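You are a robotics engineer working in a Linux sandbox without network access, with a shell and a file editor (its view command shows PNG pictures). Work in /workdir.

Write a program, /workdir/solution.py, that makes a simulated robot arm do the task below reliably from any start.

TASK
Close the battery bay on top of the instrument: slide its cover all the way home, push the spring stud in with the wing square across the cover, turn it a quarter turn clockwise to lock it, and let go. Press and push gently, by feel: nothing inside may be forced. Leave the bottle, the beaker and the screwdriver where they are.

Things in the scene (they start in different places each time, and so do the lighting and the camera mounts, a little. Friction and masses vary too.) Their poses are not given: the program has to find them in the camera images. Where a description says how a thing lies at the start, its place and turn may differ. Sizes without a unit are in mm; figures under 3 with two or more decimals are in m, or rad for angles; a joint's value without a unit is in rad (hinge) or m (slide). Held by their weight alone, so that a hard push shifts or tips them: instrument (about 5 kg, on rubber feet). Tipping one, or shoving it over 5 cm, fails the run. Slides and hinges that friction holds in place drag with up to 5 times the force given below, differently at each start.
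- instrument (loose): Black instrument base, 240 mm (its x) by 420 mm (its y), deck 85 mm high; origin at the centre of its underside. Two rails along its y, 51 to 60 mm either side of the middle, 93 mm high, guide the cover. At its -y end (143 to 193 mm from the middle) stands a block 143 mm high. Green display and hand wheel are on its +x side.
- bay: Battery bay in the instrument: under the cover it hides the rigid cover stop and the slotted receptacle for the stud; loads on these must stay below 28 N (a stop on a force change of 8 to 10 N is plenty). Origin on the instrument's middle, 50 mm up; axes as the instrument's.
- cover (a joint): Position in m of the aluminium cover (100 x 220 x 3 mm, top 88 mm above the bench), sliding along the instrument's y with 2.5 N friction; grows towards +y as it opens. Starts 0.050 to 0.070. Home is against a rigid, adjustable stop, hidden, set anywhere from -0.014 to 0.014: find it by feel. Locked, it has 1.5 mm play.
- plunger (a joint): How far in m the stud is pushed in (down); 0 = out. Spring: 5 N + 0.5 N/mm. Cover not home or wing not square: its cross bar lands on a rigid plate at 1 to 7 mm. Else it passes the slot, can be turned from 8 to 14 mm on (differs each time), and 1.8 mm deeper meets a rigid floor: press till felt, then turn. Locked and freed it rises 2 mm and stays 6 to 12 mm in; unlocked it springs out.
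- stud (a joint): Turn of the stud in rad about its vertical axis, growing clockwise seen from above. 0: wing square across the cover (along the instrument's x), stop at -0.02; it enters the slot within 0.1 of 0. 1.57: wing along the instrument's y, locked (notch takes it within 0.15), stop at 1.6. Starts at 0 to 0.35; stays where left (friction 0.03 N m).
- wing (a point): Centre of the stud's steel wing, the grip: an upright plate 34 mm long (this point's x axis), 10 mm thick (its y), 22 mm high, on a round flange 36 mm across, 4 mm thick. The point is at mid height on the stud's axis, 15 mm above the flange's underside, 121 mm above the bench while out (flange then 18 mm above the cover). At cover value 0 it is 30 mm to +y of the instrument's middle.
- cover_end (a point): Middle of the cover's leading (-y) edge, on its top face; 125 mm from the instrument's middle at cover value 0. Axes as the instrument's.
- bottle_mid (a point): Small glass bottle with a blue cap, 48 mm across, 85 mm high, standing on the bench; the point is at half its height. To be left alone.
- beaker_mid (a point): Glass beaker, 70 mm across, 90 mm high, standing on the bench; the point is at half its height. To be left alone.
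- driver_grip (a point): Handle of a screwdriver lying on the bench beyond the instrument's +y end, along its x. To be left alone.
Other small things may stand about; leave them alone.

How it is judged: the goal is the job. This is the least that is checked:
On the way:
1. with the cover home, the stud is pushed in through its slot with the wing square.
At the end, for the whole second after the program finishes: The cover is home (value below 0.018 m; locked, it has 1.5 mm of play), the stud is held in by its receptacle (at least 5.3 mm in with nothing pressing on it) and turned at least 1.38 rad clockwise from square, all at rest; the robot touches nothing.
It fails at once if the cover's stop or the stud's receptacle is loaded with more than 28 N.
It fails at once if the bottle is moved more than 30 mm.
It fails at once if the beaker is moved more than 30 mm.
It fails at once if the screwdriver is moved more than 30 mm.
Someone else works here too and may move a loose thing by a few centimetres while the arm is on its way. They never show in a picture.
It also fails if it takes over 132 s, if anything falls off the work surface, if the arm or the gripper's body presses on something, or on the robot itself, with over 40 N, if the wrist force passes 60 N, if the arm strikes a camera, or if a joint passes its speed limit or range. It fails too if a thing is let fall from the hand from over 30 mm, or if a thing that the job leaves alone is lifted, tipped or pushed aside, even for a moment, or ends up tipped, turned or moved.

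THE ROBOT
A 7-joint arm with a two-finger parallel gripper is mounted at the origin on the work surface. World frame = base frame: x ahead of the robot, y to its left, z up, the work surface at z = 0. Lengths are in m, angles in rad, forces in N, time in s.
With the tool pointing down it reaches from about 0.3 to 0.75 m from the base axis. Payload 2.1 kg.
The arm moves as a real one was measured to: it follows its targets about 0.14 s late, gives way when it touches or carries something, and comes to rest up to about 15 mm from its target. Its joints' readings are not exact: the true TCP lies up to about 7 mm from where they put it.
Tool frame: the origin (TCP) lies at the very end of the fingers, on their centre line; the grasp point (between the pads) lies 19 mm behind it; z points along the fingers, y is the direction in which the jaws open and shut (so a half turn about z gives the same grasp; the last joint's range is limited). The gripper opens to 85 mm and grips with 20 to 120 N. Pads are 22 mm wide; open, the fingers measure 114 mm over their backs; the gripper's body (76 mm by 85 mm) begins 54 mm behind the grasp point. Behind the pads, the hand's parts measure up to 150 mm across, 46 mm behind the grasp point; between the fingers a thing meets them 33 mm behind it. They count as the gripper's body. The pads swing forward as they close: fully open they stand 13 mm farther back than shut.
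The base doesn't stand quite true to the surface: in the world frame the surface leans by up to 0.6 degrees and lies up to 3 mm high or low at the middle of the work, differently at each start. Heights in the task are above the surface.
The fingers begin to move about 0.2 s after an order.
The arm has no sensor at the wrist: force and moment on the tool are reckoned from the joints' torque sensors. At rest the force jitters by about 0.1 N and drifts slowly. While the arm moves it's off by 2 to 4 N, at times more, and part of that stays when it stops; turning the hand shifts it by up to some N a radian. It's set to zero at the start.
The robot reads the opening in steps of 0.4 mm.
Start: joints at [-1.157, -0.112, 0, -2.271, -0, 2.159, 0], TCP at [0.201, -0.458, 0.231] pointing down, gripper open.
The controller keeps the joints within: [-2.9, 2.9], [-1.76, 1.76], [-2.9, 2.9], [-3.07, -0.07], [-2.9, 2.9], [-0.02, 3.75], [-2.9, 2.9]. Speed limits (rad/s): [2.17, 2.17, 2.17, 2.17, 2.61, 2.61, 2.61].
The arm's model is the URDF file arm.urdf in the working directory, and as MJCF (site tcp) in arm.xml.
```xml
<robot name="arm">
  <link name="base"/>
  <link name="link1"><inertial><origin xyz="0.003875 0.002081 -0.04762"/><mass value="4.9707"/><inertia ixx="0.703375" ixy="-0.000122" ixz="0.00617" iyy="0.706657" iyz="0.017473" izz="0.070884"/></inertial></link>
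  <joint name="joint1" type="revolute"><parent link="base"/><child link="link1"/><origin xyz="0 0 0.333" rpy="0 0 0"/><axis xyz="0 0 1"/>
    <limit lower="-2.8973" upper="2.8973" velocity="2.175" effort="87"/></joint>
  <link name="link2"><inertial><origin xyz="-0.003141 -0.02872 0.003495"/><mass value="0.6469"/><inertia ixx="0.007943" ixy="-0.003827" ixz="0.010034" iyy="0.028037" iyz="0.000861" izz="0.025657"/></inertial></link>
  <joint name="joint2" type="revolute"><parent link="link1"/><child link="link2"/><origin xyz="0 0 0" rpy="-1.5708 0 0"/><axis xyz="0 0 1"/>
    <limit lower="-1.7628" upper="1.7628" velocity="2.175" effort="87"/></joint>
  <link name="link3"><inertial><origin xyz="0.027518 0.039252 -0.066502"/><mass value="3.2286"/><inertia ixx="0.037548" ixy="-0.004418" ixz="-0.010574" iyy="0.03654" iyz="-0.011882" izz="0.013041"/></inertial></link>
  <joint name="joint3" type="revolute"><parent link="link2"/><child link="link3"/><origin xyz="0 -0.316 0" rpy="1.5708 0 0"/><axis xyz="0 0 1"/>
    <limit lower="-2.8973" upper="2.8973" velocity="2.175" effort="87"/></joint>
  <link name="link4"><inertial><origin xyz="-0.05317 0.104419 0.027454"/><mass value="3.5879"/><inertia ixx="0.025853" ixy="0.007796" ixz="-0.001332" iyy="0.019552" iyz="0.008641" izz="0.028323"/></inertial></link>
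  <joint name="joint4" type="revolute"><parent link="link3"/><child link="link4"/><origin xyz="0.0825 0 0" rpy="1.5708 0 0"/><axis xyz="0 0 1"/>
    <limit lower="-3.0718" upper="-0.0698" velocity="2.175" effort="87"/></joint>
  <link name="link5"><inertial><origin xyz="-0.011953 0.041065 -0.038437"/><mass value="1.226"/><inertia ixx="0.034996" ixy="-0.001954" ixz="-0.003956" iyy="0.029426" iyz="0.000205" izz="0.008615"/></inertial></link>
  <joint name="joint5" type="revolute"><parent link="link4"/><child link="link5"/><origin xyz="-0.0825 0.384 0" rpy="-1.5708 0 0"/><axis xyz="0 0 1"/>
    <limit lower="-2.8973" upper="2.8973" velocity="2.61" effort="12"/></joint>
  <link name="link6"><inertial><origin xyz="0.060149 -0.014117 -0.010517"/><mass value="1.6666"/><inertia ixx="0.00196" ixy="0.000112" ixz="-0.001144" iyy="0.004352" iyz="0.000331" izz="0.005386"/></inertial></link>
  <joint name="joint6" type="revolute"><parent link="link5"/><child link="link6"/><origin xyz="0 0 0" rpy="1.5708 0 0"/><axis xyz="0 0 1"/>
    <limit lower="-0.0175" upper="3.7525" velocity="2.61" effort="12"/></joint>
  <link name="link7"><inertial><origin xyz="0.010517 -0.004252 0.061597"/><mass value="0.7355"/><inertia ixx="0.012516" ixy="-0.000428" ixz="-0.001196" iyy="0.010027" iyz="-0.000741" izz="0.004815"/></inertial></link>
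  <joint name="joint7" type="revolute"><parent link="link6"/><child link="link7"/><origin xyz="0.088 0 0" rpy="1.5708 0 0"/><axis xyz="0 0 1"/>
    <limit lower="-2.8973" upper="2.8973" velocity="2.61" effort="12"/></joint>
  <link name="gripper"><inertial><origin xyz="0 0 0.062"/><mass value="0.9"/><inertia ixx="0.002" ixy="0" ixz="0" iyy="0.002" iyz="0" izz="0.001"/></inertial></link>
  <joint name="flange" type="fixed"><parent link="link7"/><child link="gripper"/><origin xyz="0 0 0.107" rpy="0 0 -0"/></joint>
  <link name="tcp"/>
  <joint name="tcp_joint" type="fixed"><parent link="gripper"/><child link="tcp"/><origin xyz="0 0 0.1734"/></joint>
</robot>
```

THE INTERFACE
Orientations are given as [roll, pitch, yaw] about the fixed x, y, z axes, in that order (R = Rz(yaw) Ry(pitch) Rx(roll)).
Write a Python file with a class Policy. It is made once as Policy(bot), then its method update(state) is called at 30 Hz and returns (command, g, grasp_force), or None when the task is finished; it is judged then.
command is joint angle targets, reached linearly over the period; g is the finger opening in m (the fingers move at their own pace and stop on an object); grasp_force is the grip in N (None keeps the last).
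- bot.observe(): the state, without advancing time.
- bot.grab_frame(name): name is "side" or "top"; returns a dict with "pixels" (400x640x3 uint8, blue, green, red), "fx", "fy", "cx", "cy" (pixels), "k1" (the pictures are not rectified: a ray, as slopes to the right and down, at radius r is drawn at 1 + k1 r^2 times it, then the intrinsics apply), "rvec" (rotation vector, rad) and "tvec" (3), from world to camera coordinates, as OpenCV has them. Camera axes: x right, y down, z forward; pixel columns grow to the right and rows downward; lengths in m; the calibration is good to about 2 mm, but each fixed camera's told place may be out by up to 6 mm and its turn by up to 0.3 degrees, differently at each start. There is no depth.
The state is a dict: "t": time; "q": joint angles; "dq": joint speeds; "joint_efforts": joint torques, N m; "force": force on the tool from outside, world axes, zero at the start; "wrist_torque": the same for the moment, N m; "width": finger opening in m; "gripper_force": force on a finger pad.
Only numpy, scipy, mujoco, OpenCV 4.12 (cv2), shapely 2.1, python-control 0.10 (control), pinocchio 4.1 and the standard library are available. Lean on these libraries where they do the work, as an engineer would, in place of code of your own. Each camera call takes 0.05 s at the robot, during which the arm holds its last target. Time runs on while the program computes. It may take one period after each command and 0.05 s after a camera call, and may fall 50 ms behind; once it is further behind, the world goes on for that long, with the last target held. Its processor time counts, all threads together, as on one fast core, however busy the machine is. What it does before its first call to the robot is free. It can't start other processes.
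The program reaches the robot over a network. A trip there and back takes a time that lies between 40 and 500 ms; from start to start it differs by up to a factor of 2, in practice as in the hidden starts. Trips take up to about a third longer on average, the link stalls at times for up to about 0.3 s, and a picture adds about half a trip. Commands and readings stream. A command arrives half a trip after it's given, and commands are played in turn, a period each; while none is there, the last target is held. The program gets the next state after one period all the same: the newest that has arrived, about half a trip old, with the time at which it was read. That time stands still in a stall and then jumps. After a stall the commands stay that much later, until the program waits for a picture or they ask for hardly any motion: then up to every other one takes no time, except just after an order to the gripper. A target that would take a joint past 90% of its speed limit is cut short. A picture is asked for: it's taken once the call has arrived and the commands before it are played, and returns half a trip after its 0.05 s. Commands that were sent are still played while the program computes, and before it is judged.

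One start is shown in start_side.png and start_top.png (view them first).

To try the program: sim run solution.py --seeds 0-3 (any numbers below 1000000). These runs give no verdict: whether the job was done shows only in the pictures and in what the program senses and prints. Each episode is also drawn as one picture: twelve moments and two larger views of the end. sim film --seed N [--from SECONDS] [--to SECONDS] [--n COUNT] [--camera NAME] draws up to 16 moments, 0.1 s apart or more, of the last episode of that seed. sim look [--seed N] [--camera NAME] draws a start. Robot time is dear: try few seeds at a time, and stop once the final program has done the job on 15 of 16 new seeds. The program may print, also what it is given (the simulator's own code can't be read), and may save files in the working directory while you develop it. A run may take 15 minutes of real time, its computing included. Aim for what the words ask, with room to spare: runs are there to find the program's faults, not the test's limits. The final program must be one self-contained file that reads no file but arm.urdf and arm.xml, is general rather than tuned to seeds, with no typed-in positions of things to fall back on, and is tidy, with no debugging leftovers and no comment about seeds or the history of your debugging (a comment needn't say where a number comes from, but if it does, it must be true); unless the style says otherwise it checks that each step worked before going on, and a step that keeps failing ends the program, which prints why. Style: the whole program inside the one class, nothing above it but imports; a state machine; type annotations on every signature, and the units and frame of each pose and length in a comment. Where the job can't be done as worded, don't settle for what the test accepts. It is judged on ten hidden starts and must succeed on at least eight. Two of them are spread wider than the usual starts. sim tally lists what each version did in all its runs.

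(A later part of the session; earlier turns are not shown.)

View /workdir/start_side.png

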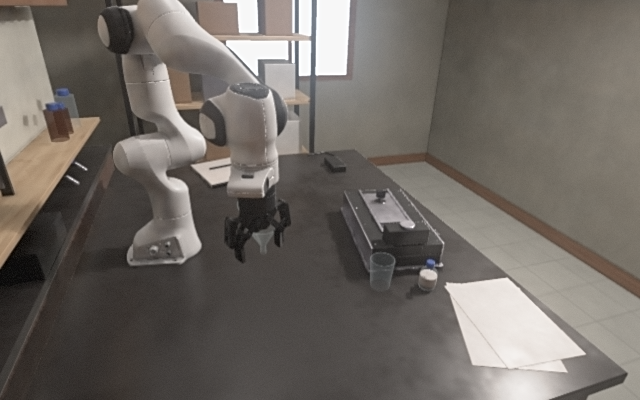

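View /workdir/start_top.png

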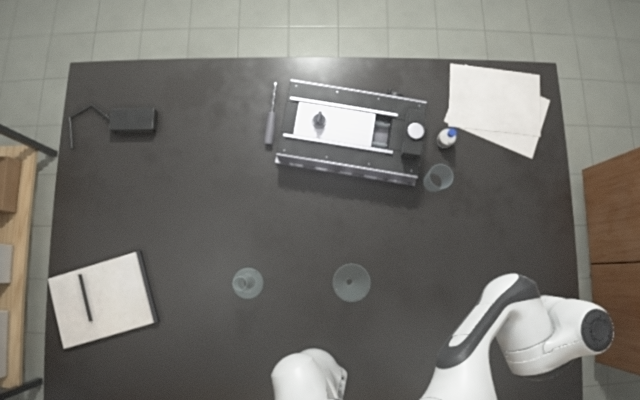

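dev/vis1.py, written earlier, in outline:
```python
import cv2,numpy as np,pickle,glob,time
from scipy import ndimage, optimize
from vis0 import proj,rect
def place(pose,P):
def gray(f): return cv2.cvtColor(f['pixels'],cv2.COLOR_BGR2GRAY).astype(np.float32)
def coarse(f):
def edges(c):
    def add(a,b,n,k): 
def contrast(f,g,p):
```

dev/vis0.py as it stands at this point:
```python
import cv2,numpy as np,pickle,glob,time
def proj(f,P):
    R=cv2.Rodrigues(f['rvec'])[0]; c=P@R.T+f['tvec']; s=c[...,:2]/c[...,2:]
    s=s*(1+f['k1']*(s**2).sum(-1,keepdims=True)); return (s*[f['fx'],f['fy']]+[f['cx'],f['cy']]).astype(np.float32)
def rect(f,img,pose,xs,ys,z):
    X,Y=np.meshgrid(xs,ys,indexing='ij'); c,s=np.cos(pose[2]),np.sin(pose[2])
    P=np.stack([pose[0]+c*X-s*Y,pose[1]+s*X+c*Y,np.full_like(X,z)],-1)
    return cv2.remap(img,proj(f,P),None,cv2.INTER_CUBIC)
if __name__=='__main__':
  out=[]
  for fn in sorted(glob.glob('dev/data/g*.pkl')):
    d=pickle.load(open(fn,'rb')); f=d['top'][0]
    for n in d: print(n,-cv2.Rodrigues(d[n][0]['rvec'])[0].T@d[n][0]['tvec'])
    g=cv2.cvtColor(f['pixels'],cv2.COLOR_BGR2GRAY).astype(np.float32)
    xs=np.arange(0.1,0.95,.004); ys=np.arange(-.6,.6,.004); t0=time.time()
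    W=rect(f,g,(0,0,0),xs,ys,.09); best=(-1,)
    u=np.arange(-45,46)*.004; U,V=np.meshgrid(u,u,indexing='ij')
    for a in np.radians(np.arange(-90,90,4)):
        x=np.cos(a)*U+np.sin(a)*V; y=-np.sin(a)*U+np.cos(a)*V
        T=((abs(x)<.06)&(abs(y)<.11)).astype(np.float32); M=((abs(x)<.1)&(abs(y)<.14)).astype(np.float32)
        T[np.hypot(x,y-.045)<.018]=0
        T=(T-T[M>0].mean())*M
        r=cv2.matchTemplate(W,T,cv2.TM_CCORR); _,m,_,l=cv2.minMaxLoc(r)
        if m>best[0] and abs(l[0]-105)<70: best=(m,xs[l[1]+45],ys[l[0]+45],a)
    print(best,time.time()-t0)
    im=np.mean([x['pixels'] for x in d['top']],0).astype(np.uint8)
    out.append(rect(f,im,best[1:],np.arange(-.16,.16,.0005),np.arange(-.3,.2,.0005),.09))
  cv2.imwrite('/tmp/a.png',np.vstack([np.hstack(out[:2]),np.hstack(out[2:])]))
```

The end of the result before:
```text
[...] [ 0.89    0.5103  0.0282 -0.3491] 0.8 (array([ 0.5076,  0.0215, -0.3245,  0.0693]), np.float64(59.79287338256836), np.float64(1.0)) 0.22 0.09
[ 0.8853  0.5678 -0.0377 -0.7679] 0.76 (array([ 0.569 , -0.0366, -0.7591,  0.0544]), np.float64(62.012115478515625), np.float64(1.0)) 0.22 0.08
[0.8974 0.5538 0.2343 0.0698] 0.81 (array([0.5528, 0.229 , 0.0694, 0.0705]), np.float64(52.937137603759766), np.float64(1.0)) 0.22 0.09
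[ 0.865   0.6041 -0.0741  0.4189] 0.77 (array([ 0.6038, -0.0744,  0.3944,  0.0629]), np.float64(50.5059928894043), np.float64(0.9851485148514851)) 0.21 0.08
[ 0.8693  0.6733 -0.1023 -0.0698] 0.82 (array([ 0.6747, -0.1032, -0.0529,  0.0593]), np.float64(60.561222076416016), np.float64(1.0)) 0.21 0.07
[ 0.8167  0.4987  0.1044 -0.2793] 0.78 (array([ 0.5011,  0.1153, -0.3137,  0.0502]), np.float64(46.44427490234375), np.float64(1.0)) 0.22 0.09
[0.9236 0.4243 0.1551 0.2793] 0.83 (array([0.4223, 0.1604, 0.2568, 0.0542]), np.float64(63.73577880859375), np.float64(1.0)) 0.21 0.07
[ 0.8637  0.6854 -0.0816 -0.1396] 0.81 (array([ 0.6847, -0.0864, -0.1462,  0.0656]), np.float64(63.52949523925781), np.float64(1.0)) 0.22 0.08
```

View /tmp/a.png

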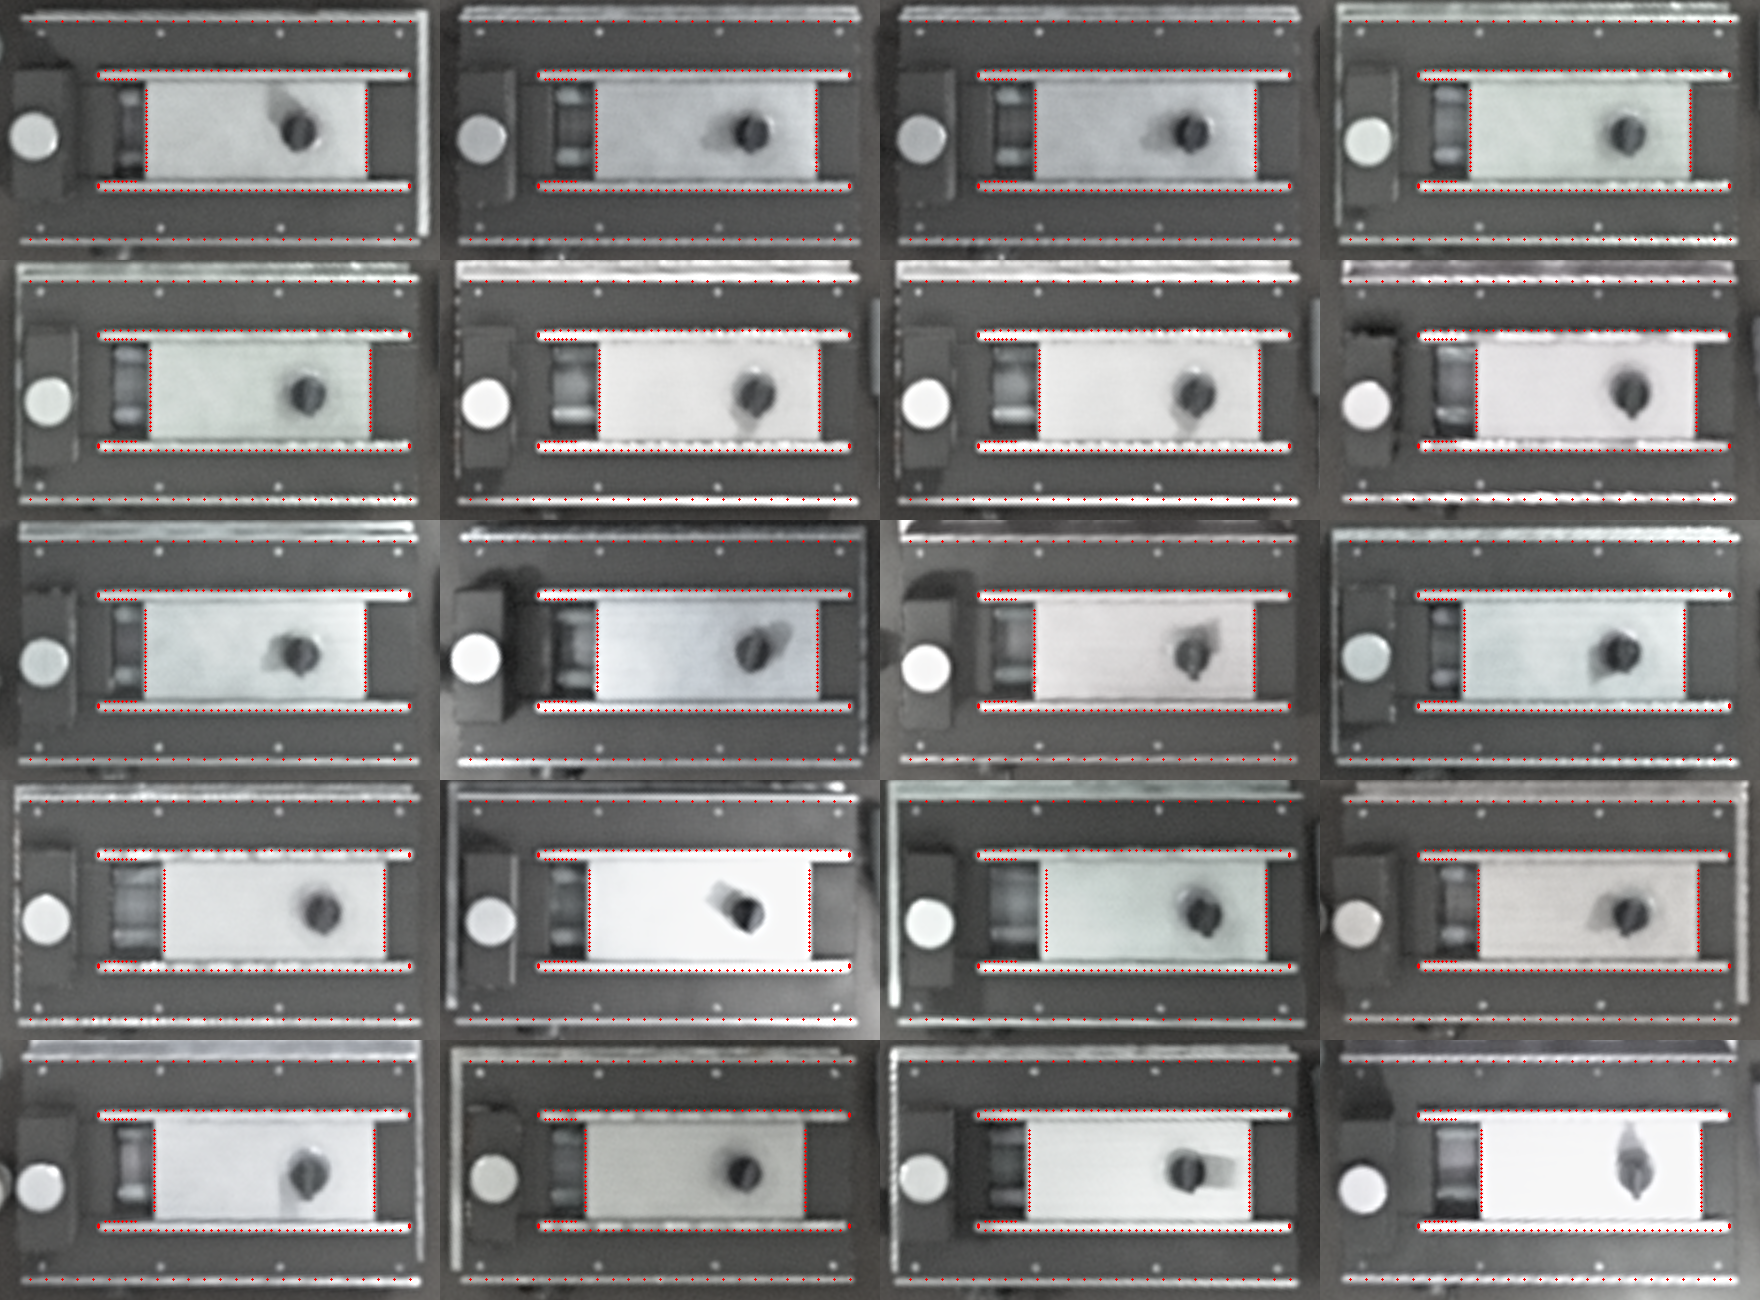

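```bash
cd /workdir; cat > dev/sysid.py <<'E'
import numpy as np, pickle, time, sys, mujoco
sys.path.insert(0,'/workdir/dev')
from vis1 import *
from scipy.spatial.transform import Rotation as Rot
m=mujoco.MjModel.from_xml_path('/workdir/arm.xml'); d=mujoco.MjData(m)
def fk(q):
    d.qpos[:]=q; mujoco.mj_kinematics(m,d); mujoco.mj_comPos(m,d); J=np.zeros((6,7)); mujoco.mj_jacSite(m,d,J[:3],J[3:],0)
    return d.site_xpos[0].copy(),d.site_xmat[0].reshape(3,3).copy(),J
def ik(q,p,yaw):
    R=Rot.from_euler('xyz',[np.pi,0,yaw]).as_matrix(); q=q.copy()
    for i in range(20):
        a,b,J=fk(q); e=np.r_[p-a,Rot.from_matrix(R@b.T).as_rotvec()]
        if abs(e).max()<1e-6: break
        k=[0,1,3,4,5,6]; q[k]+=np.clip(np.linalg.solve(J[:,k],e),-.3,.3)
    return q
class Policy:
    def __init__(s,bot):
        s.bot=bot; s.log=[]; s.g=s.run(); s.pics=[]; s.w=0.; s.tag=''
    def mv(s,p,yaw,T,hold=1.,lin=False):
        p0,y0=s.p,s.yaw; n=int(T*30)
        for i in range(1,n+int(hold*30)+1):
            u=min(1,i/n); u=u if lin else u**3*(10-15*u+6*u*u); s.p=p0+(p-p0)*u; s.yaw=y0+(yaw-y0)*u
            s.q=ik(s.q,s.p,s.yaw); yield
            if lin and s.st['force'][2]>22: break
    def pic(s): s.pics.append((s.bot.grab_frame('top'),s.bot.grab_frame('side')))
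    def run(s):
        s.pic(); f=s.pics[0][0]; b,_=coarse(f); P=refine(f,[*b[1:],.06])[0]; s.P=P; print(P)
        s.q=s.st['q'].copy(); s.p,R,_=fk(s.q); s.yaw=np.arctan2(R[1,0],R[0,0]); print(s.yaw)
        at=lambda x,y,z: place(P,np.array([x,y,z])); yaw=P[2]
        s.tag='go'; yield from s.mv(at(0,.03,.25),yaw,4); s.pic()
        yield from s.mv(at(0,.03,.16),yaw,1.5); s.pic()
        s.tag='y-'; yield from s.mv(at(0,-.02,.16),yaw,4,lin=True)
        s.tag='y+'; yield from s.mv(at(0,.03,.16),yaw,4,lin=True)
        s.tag='x+'; yield from s.mv(at(0.04,.03,.16),yaw,3,lin=True)
        s.tag='x-'; yield from s.mv(at(0.0,.03,.16),yaw,3,lin=True)
        s.tag='rot'; yield from s.mv(at(0.0,.03,.16),yaw-1.57,2.5)
        s.tag='rot'; yield from s.mv(at(0.0,.03,.16),yaw,2.5)
        s.tag='z-'; yield from s.mv(at(0.0,.02,.055),yaw,8,lin=True)
        s.tag='z+'; yield from s.mv(at(0.0,.02,.16),yaw,8,lin=True)
    def update(s,st):
        s.st=st
        try: next(s.g)
        except StopIteration:
            pickle.dump((s.log,s.pics,s.P),open('/workdir/dev/data/s%d.pkl'%time.time_ns(),'wb')); return None
        s.log.append(dict(st,cmd=s.q.copy(),tag=s.tag)); return s.q,s.w,20
E
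sim run dev/sysid.py --seeds 1-2; python -c "import matplotlib; print(matplotlib.__version__)"
```

```text
seed 1: ran (47.11 s, 0.12 s of it while the program computed)
  peaks (forces smoothed over 0.04 s; joint_speed as a share of its limit): {'wrist_N': 31.0, 'joint_speed': 0.44}
  printed:
    [0.48301049 0.15968374 0.27315765 0.05489115]
    -1.1569944674575254
seed 2: ran (46.87 s, 0.18 s of it while the program computed)
  peaks (forces smoothed over 0.04 s; joint_speed as a share of its limit): {'wrist_N': 31.42, 'joint_speed': 0.44}
  printed:
    [ 0.45715433 -0.08360652 -0.37807044  0.0606485 ]
    -1.1569490499252975
seed 1 drawn, picture: /workdir/pics/film_6_1.png
seed 2 drawn, picture: /workdir/pics/film_6_2.png
2 run
3.11.2
```

```bash
cd /workdir; cat > dev/plotid.py <<'E'
import sys; sys.path.insert(0,'dev')
from sysid import *
import matplotlib; matplotlib.use('Agg'); import matplotlib.pyplot as plt
fig,A=plt.subplots(5,2,figsize=(20,16)); ims=[]
for k,fn in enumerate(sorted(glob.glob('dev/data/s*.pkl'))):
    L,pics,P=pickle.load(open(fn,'rb')); t=np.array([l['t'] for l in L]); Ri=Rot.from_euler('z',P[2]).as_matrix()
    p=np.array([fk(l['q'])[0] for l in L]); c=np.array([fk(l['cmd'])[0] for l in L]); F=np.array([l['force'] for l in L])
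    p=(p-[P[0],P[1],0])@Ri; c=(c-[P[0],P[1],0])@Ri
    A[0,k].plot(t,p*1e3); A[0,k].set_prop_cycle(None); A[0,k].plot(t,c*1e3,'--'); A[0,k].set_ylim(-40,180)
    A[1,k].plot(t,(c-p)*1e3); A[1,k].set_ylim(-35,25); A[2,k].plot(t,F@Ri); A[3,k].plot(t,[l['cmd']-l['q'] for l in L]); A[3,k].set_ylim(-.05,.05); A[3,k].legend(range(1,8))
    A[4,k].plot(t,[l['wrist_torque'] for l in L])
    for a in A[:,k]: a.grid()
    ims.append(np.hstack([pics[1][0]['pixels'],pics[2][0]['pixels'],pics[2][1]['pixels']]))
plt.tight_layout(); plt.savefig('/tmp/a.png',dpi=95); cv2.imwrite('/tmp/b.png',np.vstack(ims))
E
python dev/plotid.py
```

View /tmp/a.png

View /tmp/b.png

View /workdir/pics/film_6_1.png

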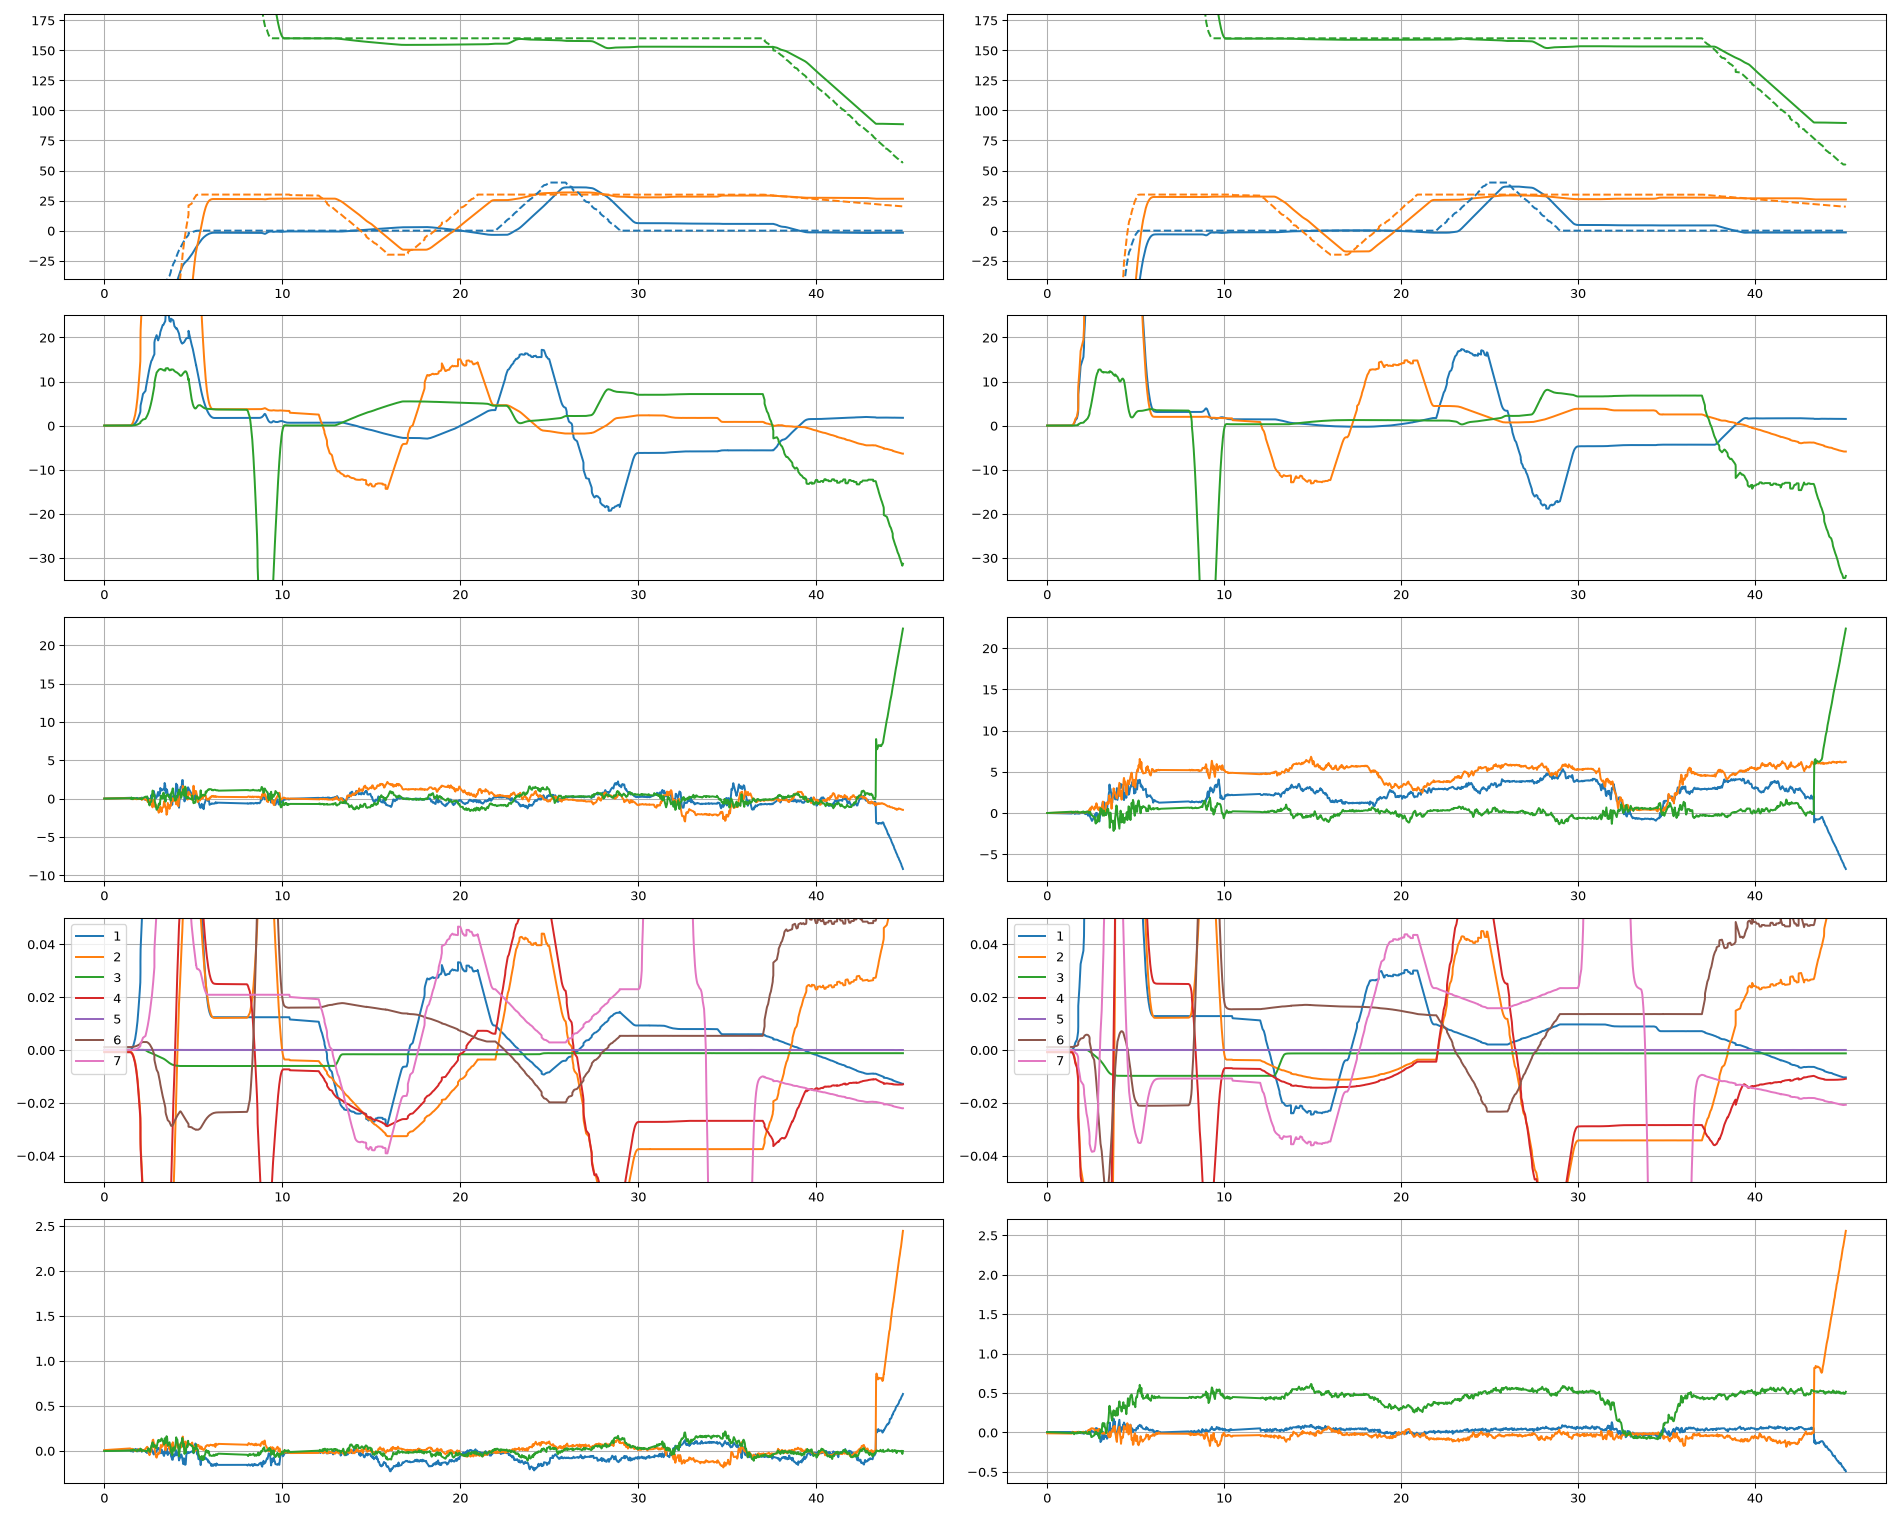

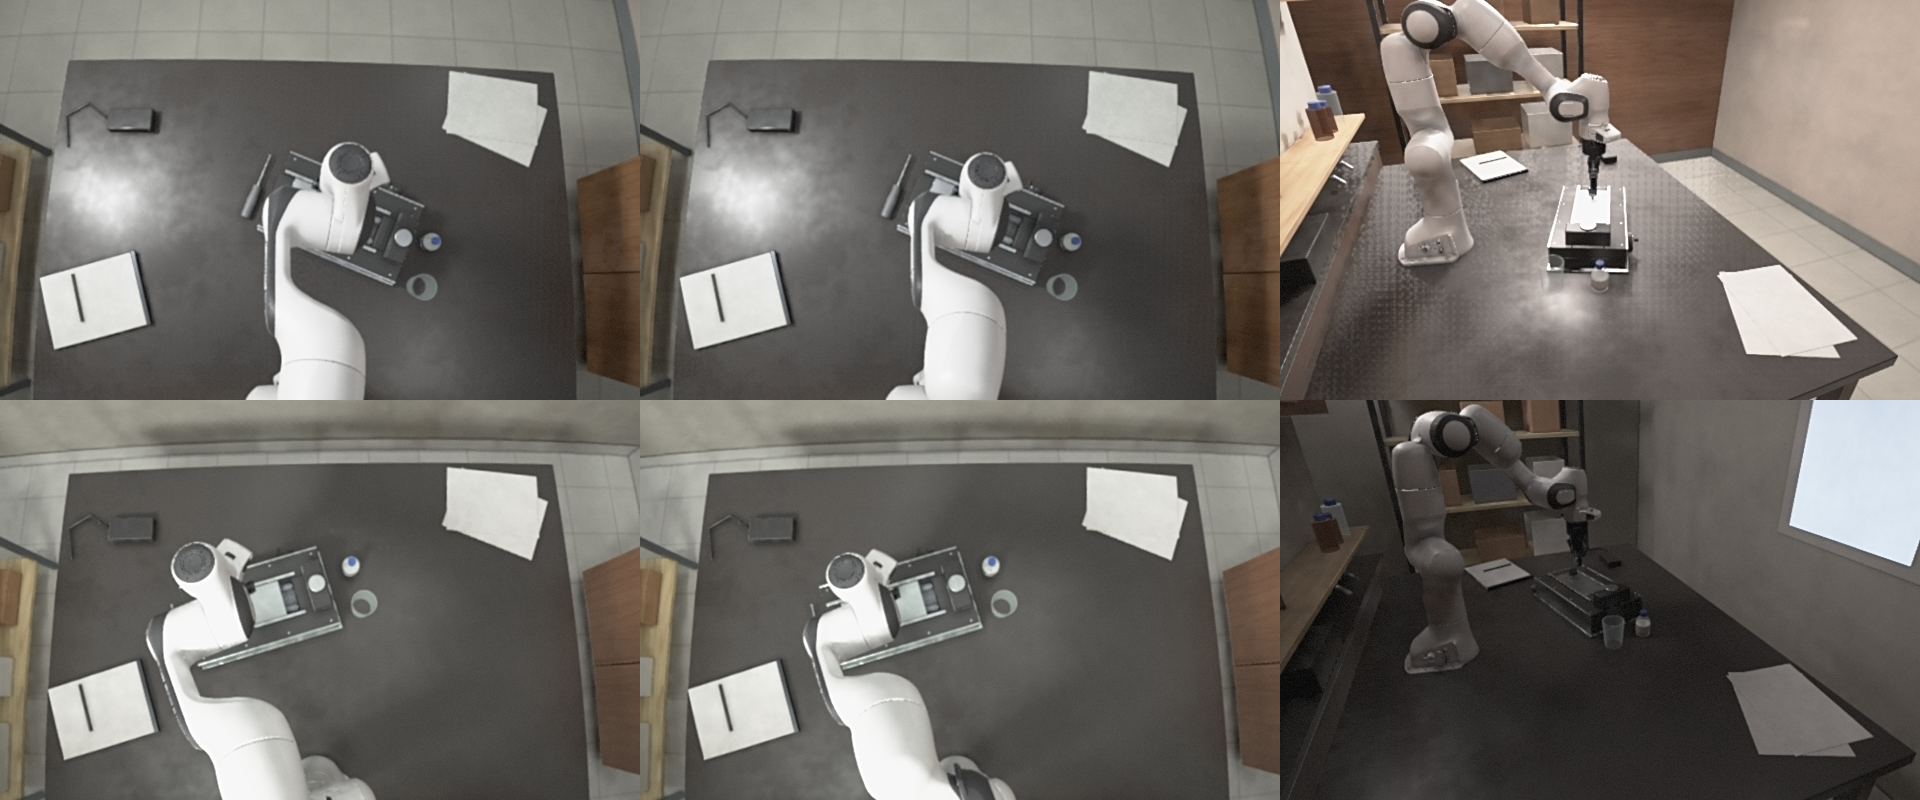

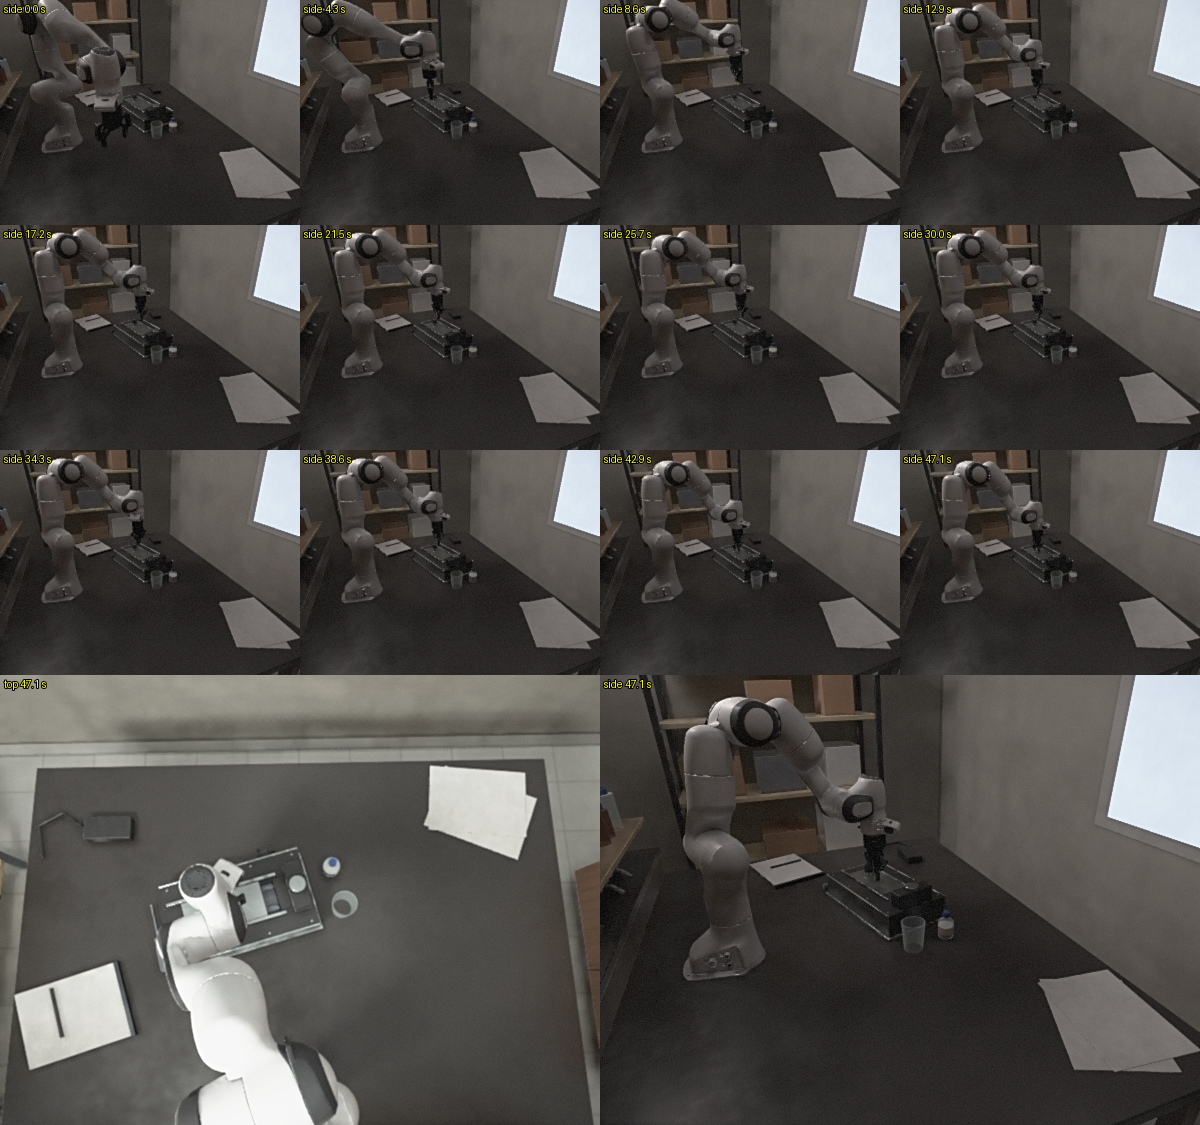

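```bash
cd /workdir; cat > dev/fitid.py <<'E'
import sys; sys.path.insert(0,'dev')
from sysid import *
from scipy.optimize import least_squares
import matplotlib; matplotlib.use('Agg'); import matplotlib.pyplot as plt
np.set_printoptions(precision=3,suppress=True,linewidth=150)
def grav(q):
    d.qpos[:]=q; d.qvel[:]=0; mujoco.mj_forward(m,d); return d.qfrc_bias.copy()
fig,A=plt.subplots(7,2,figsize=(20,16))
for k,fn in enumerate(sorted(glob.glob('dev/data/s*.pkl'))):
    L,pics,P=pickle.load(open(fn,'rb')); t=np.array([l['t'] for l in L])
    q=np.array([l['q'] for l in L]); c=np.array([l['cmd'] for l in L]); dq=np.array([l['dq'] for l in L])
    ext=np.array([l['joint_efforts']-grav(l['q']) for l in L]); ext-=np.median(ext,0)
    # command clock aligned to the reading clock, after the last picture
    i0=[i for i,l in enumerate(L) if l['tag']=='y-'][0]; n=np.arange(len(L))/30; off=np.percentile((t-n)[i0:],90)
    print('jitter',np.percentile((t-n-off)[i0:],[0,5,50,95,100]))
    J=np.array([fk(x)[2] for x in q]); Jf=J.copy()
    for i,x in enumerate(q):
        R=fk(x)[1]; r=-.1734*R[:,2]; Jf[i,:3]+=np.cross(J[i,3:].T,r).T
    for name,JJ in(('tcp',J),('flange',Jf)):
      def model(p,JJ=JJ):
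        cd=np.array([np.interp(t,n+off+p[0],c[:,j]) for j in range(7)]).T; e=cd-q
        K=np.diag(p[1]*np.array([40,30,50,25,35,25,10.]))+np.einsum('nij,i,nik->njk',JJ,np.repeat(p[2:4],3),JJ)
        return np.einsum('njk,nk->nj',K,e-p[4]*dq)-ext
      dqs=ndimage.uniform_filter1d(dq,7,axis=0); mov=(abs(dqs)>.005)&(abs(dqs)<.2); mov[:i0]=False; mov[-40:,[1,3,5]]=True; dqs[-45:,1]=1
      mov[-45:]=False; mov[-35:,1]=True
      r=least_squares(lambda p:(model(p)-p[5:12]*np.sign(dqs)-p[12:])[mov],np.r_[.5,1,400,15,.1,np.ones(7)*.5,np.zeros(7)],loss='soft_l1',f_scale=.1,x_scale=np.r_[.1,1,400,15,.1,np.ones(14)],bounds=(np.r_[0,.999,0,14.99,0,np.zeros(7),-np.ones(7)],np.r_[1,1.001,2000,15.01,.3,np.ones(14)*5]))
      print(name,r.cost,r.x)
      for j in range(7): A[j,k].plot(t[i0:],model(r.x)[i0:,j],label=name); A[j,k].set_ylim(-4,4); A[j,k].grid(True)
    for j in range(7): A[j,k].plot(t[i0:],dqs[i0:,j]*30,'k',lw=.5)
    g=[rect(p[0],p[0]['pixels'],P,np.arange(-.15,.15,.001),np.arange(-.3,.3,.001),.09) for p in pics]; cv2.imwrite(f'/tmp/r{k}.png',np.hstack(g))
plt.tight_layout(); plt.savefig('/tmp/a.png',dpi=90)
cv2.imwrite('/tmp/b.png',np.vstack([cv2.imread(f'/tmp/r{k}.png') for k in range(2)]))
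E
python dev/fitid.py
```

View /tmp/a.png

View /tmp/b.png

```text
jitter [-1.6   -0.108 -0.025  0.     0.   ]
tcp 26.39102893446426 [  0.625   1.001 347.997  14.99    0.038   0.      0.      0.44    0.327   0.025   0.23    0.028   0.928  -1.      0.555   0.185   4.801   0.296
   0.263]
flange 26.747014947883578 [  0.588   1.001 235.194  14.99    0.      0.      0.      0.413   0.102   5.      0.063   0.051   0.903  -1.      0.508  -0.124  -0.856   0.434
   0.268]
jitter [-1.558 -0.1   -0.017  0.008  0.008]
tcp 28.780965569254363 [  0.552   1.001 379.878  14.99    0.      0.      0.      0.544   0.591   0.023   0.172   0.144   0.642  -0.293   0.44    0.674   4.772   0.735
  -0.165]
flange 18.563059462991003 [  0.541   1.001 366.328  14.99    0.      0.      0.094   0.628   0.397   4.98    0.053   0.147   0.639  -0.35    0.527   0.363   1.257   0.688
  -0.165]
```

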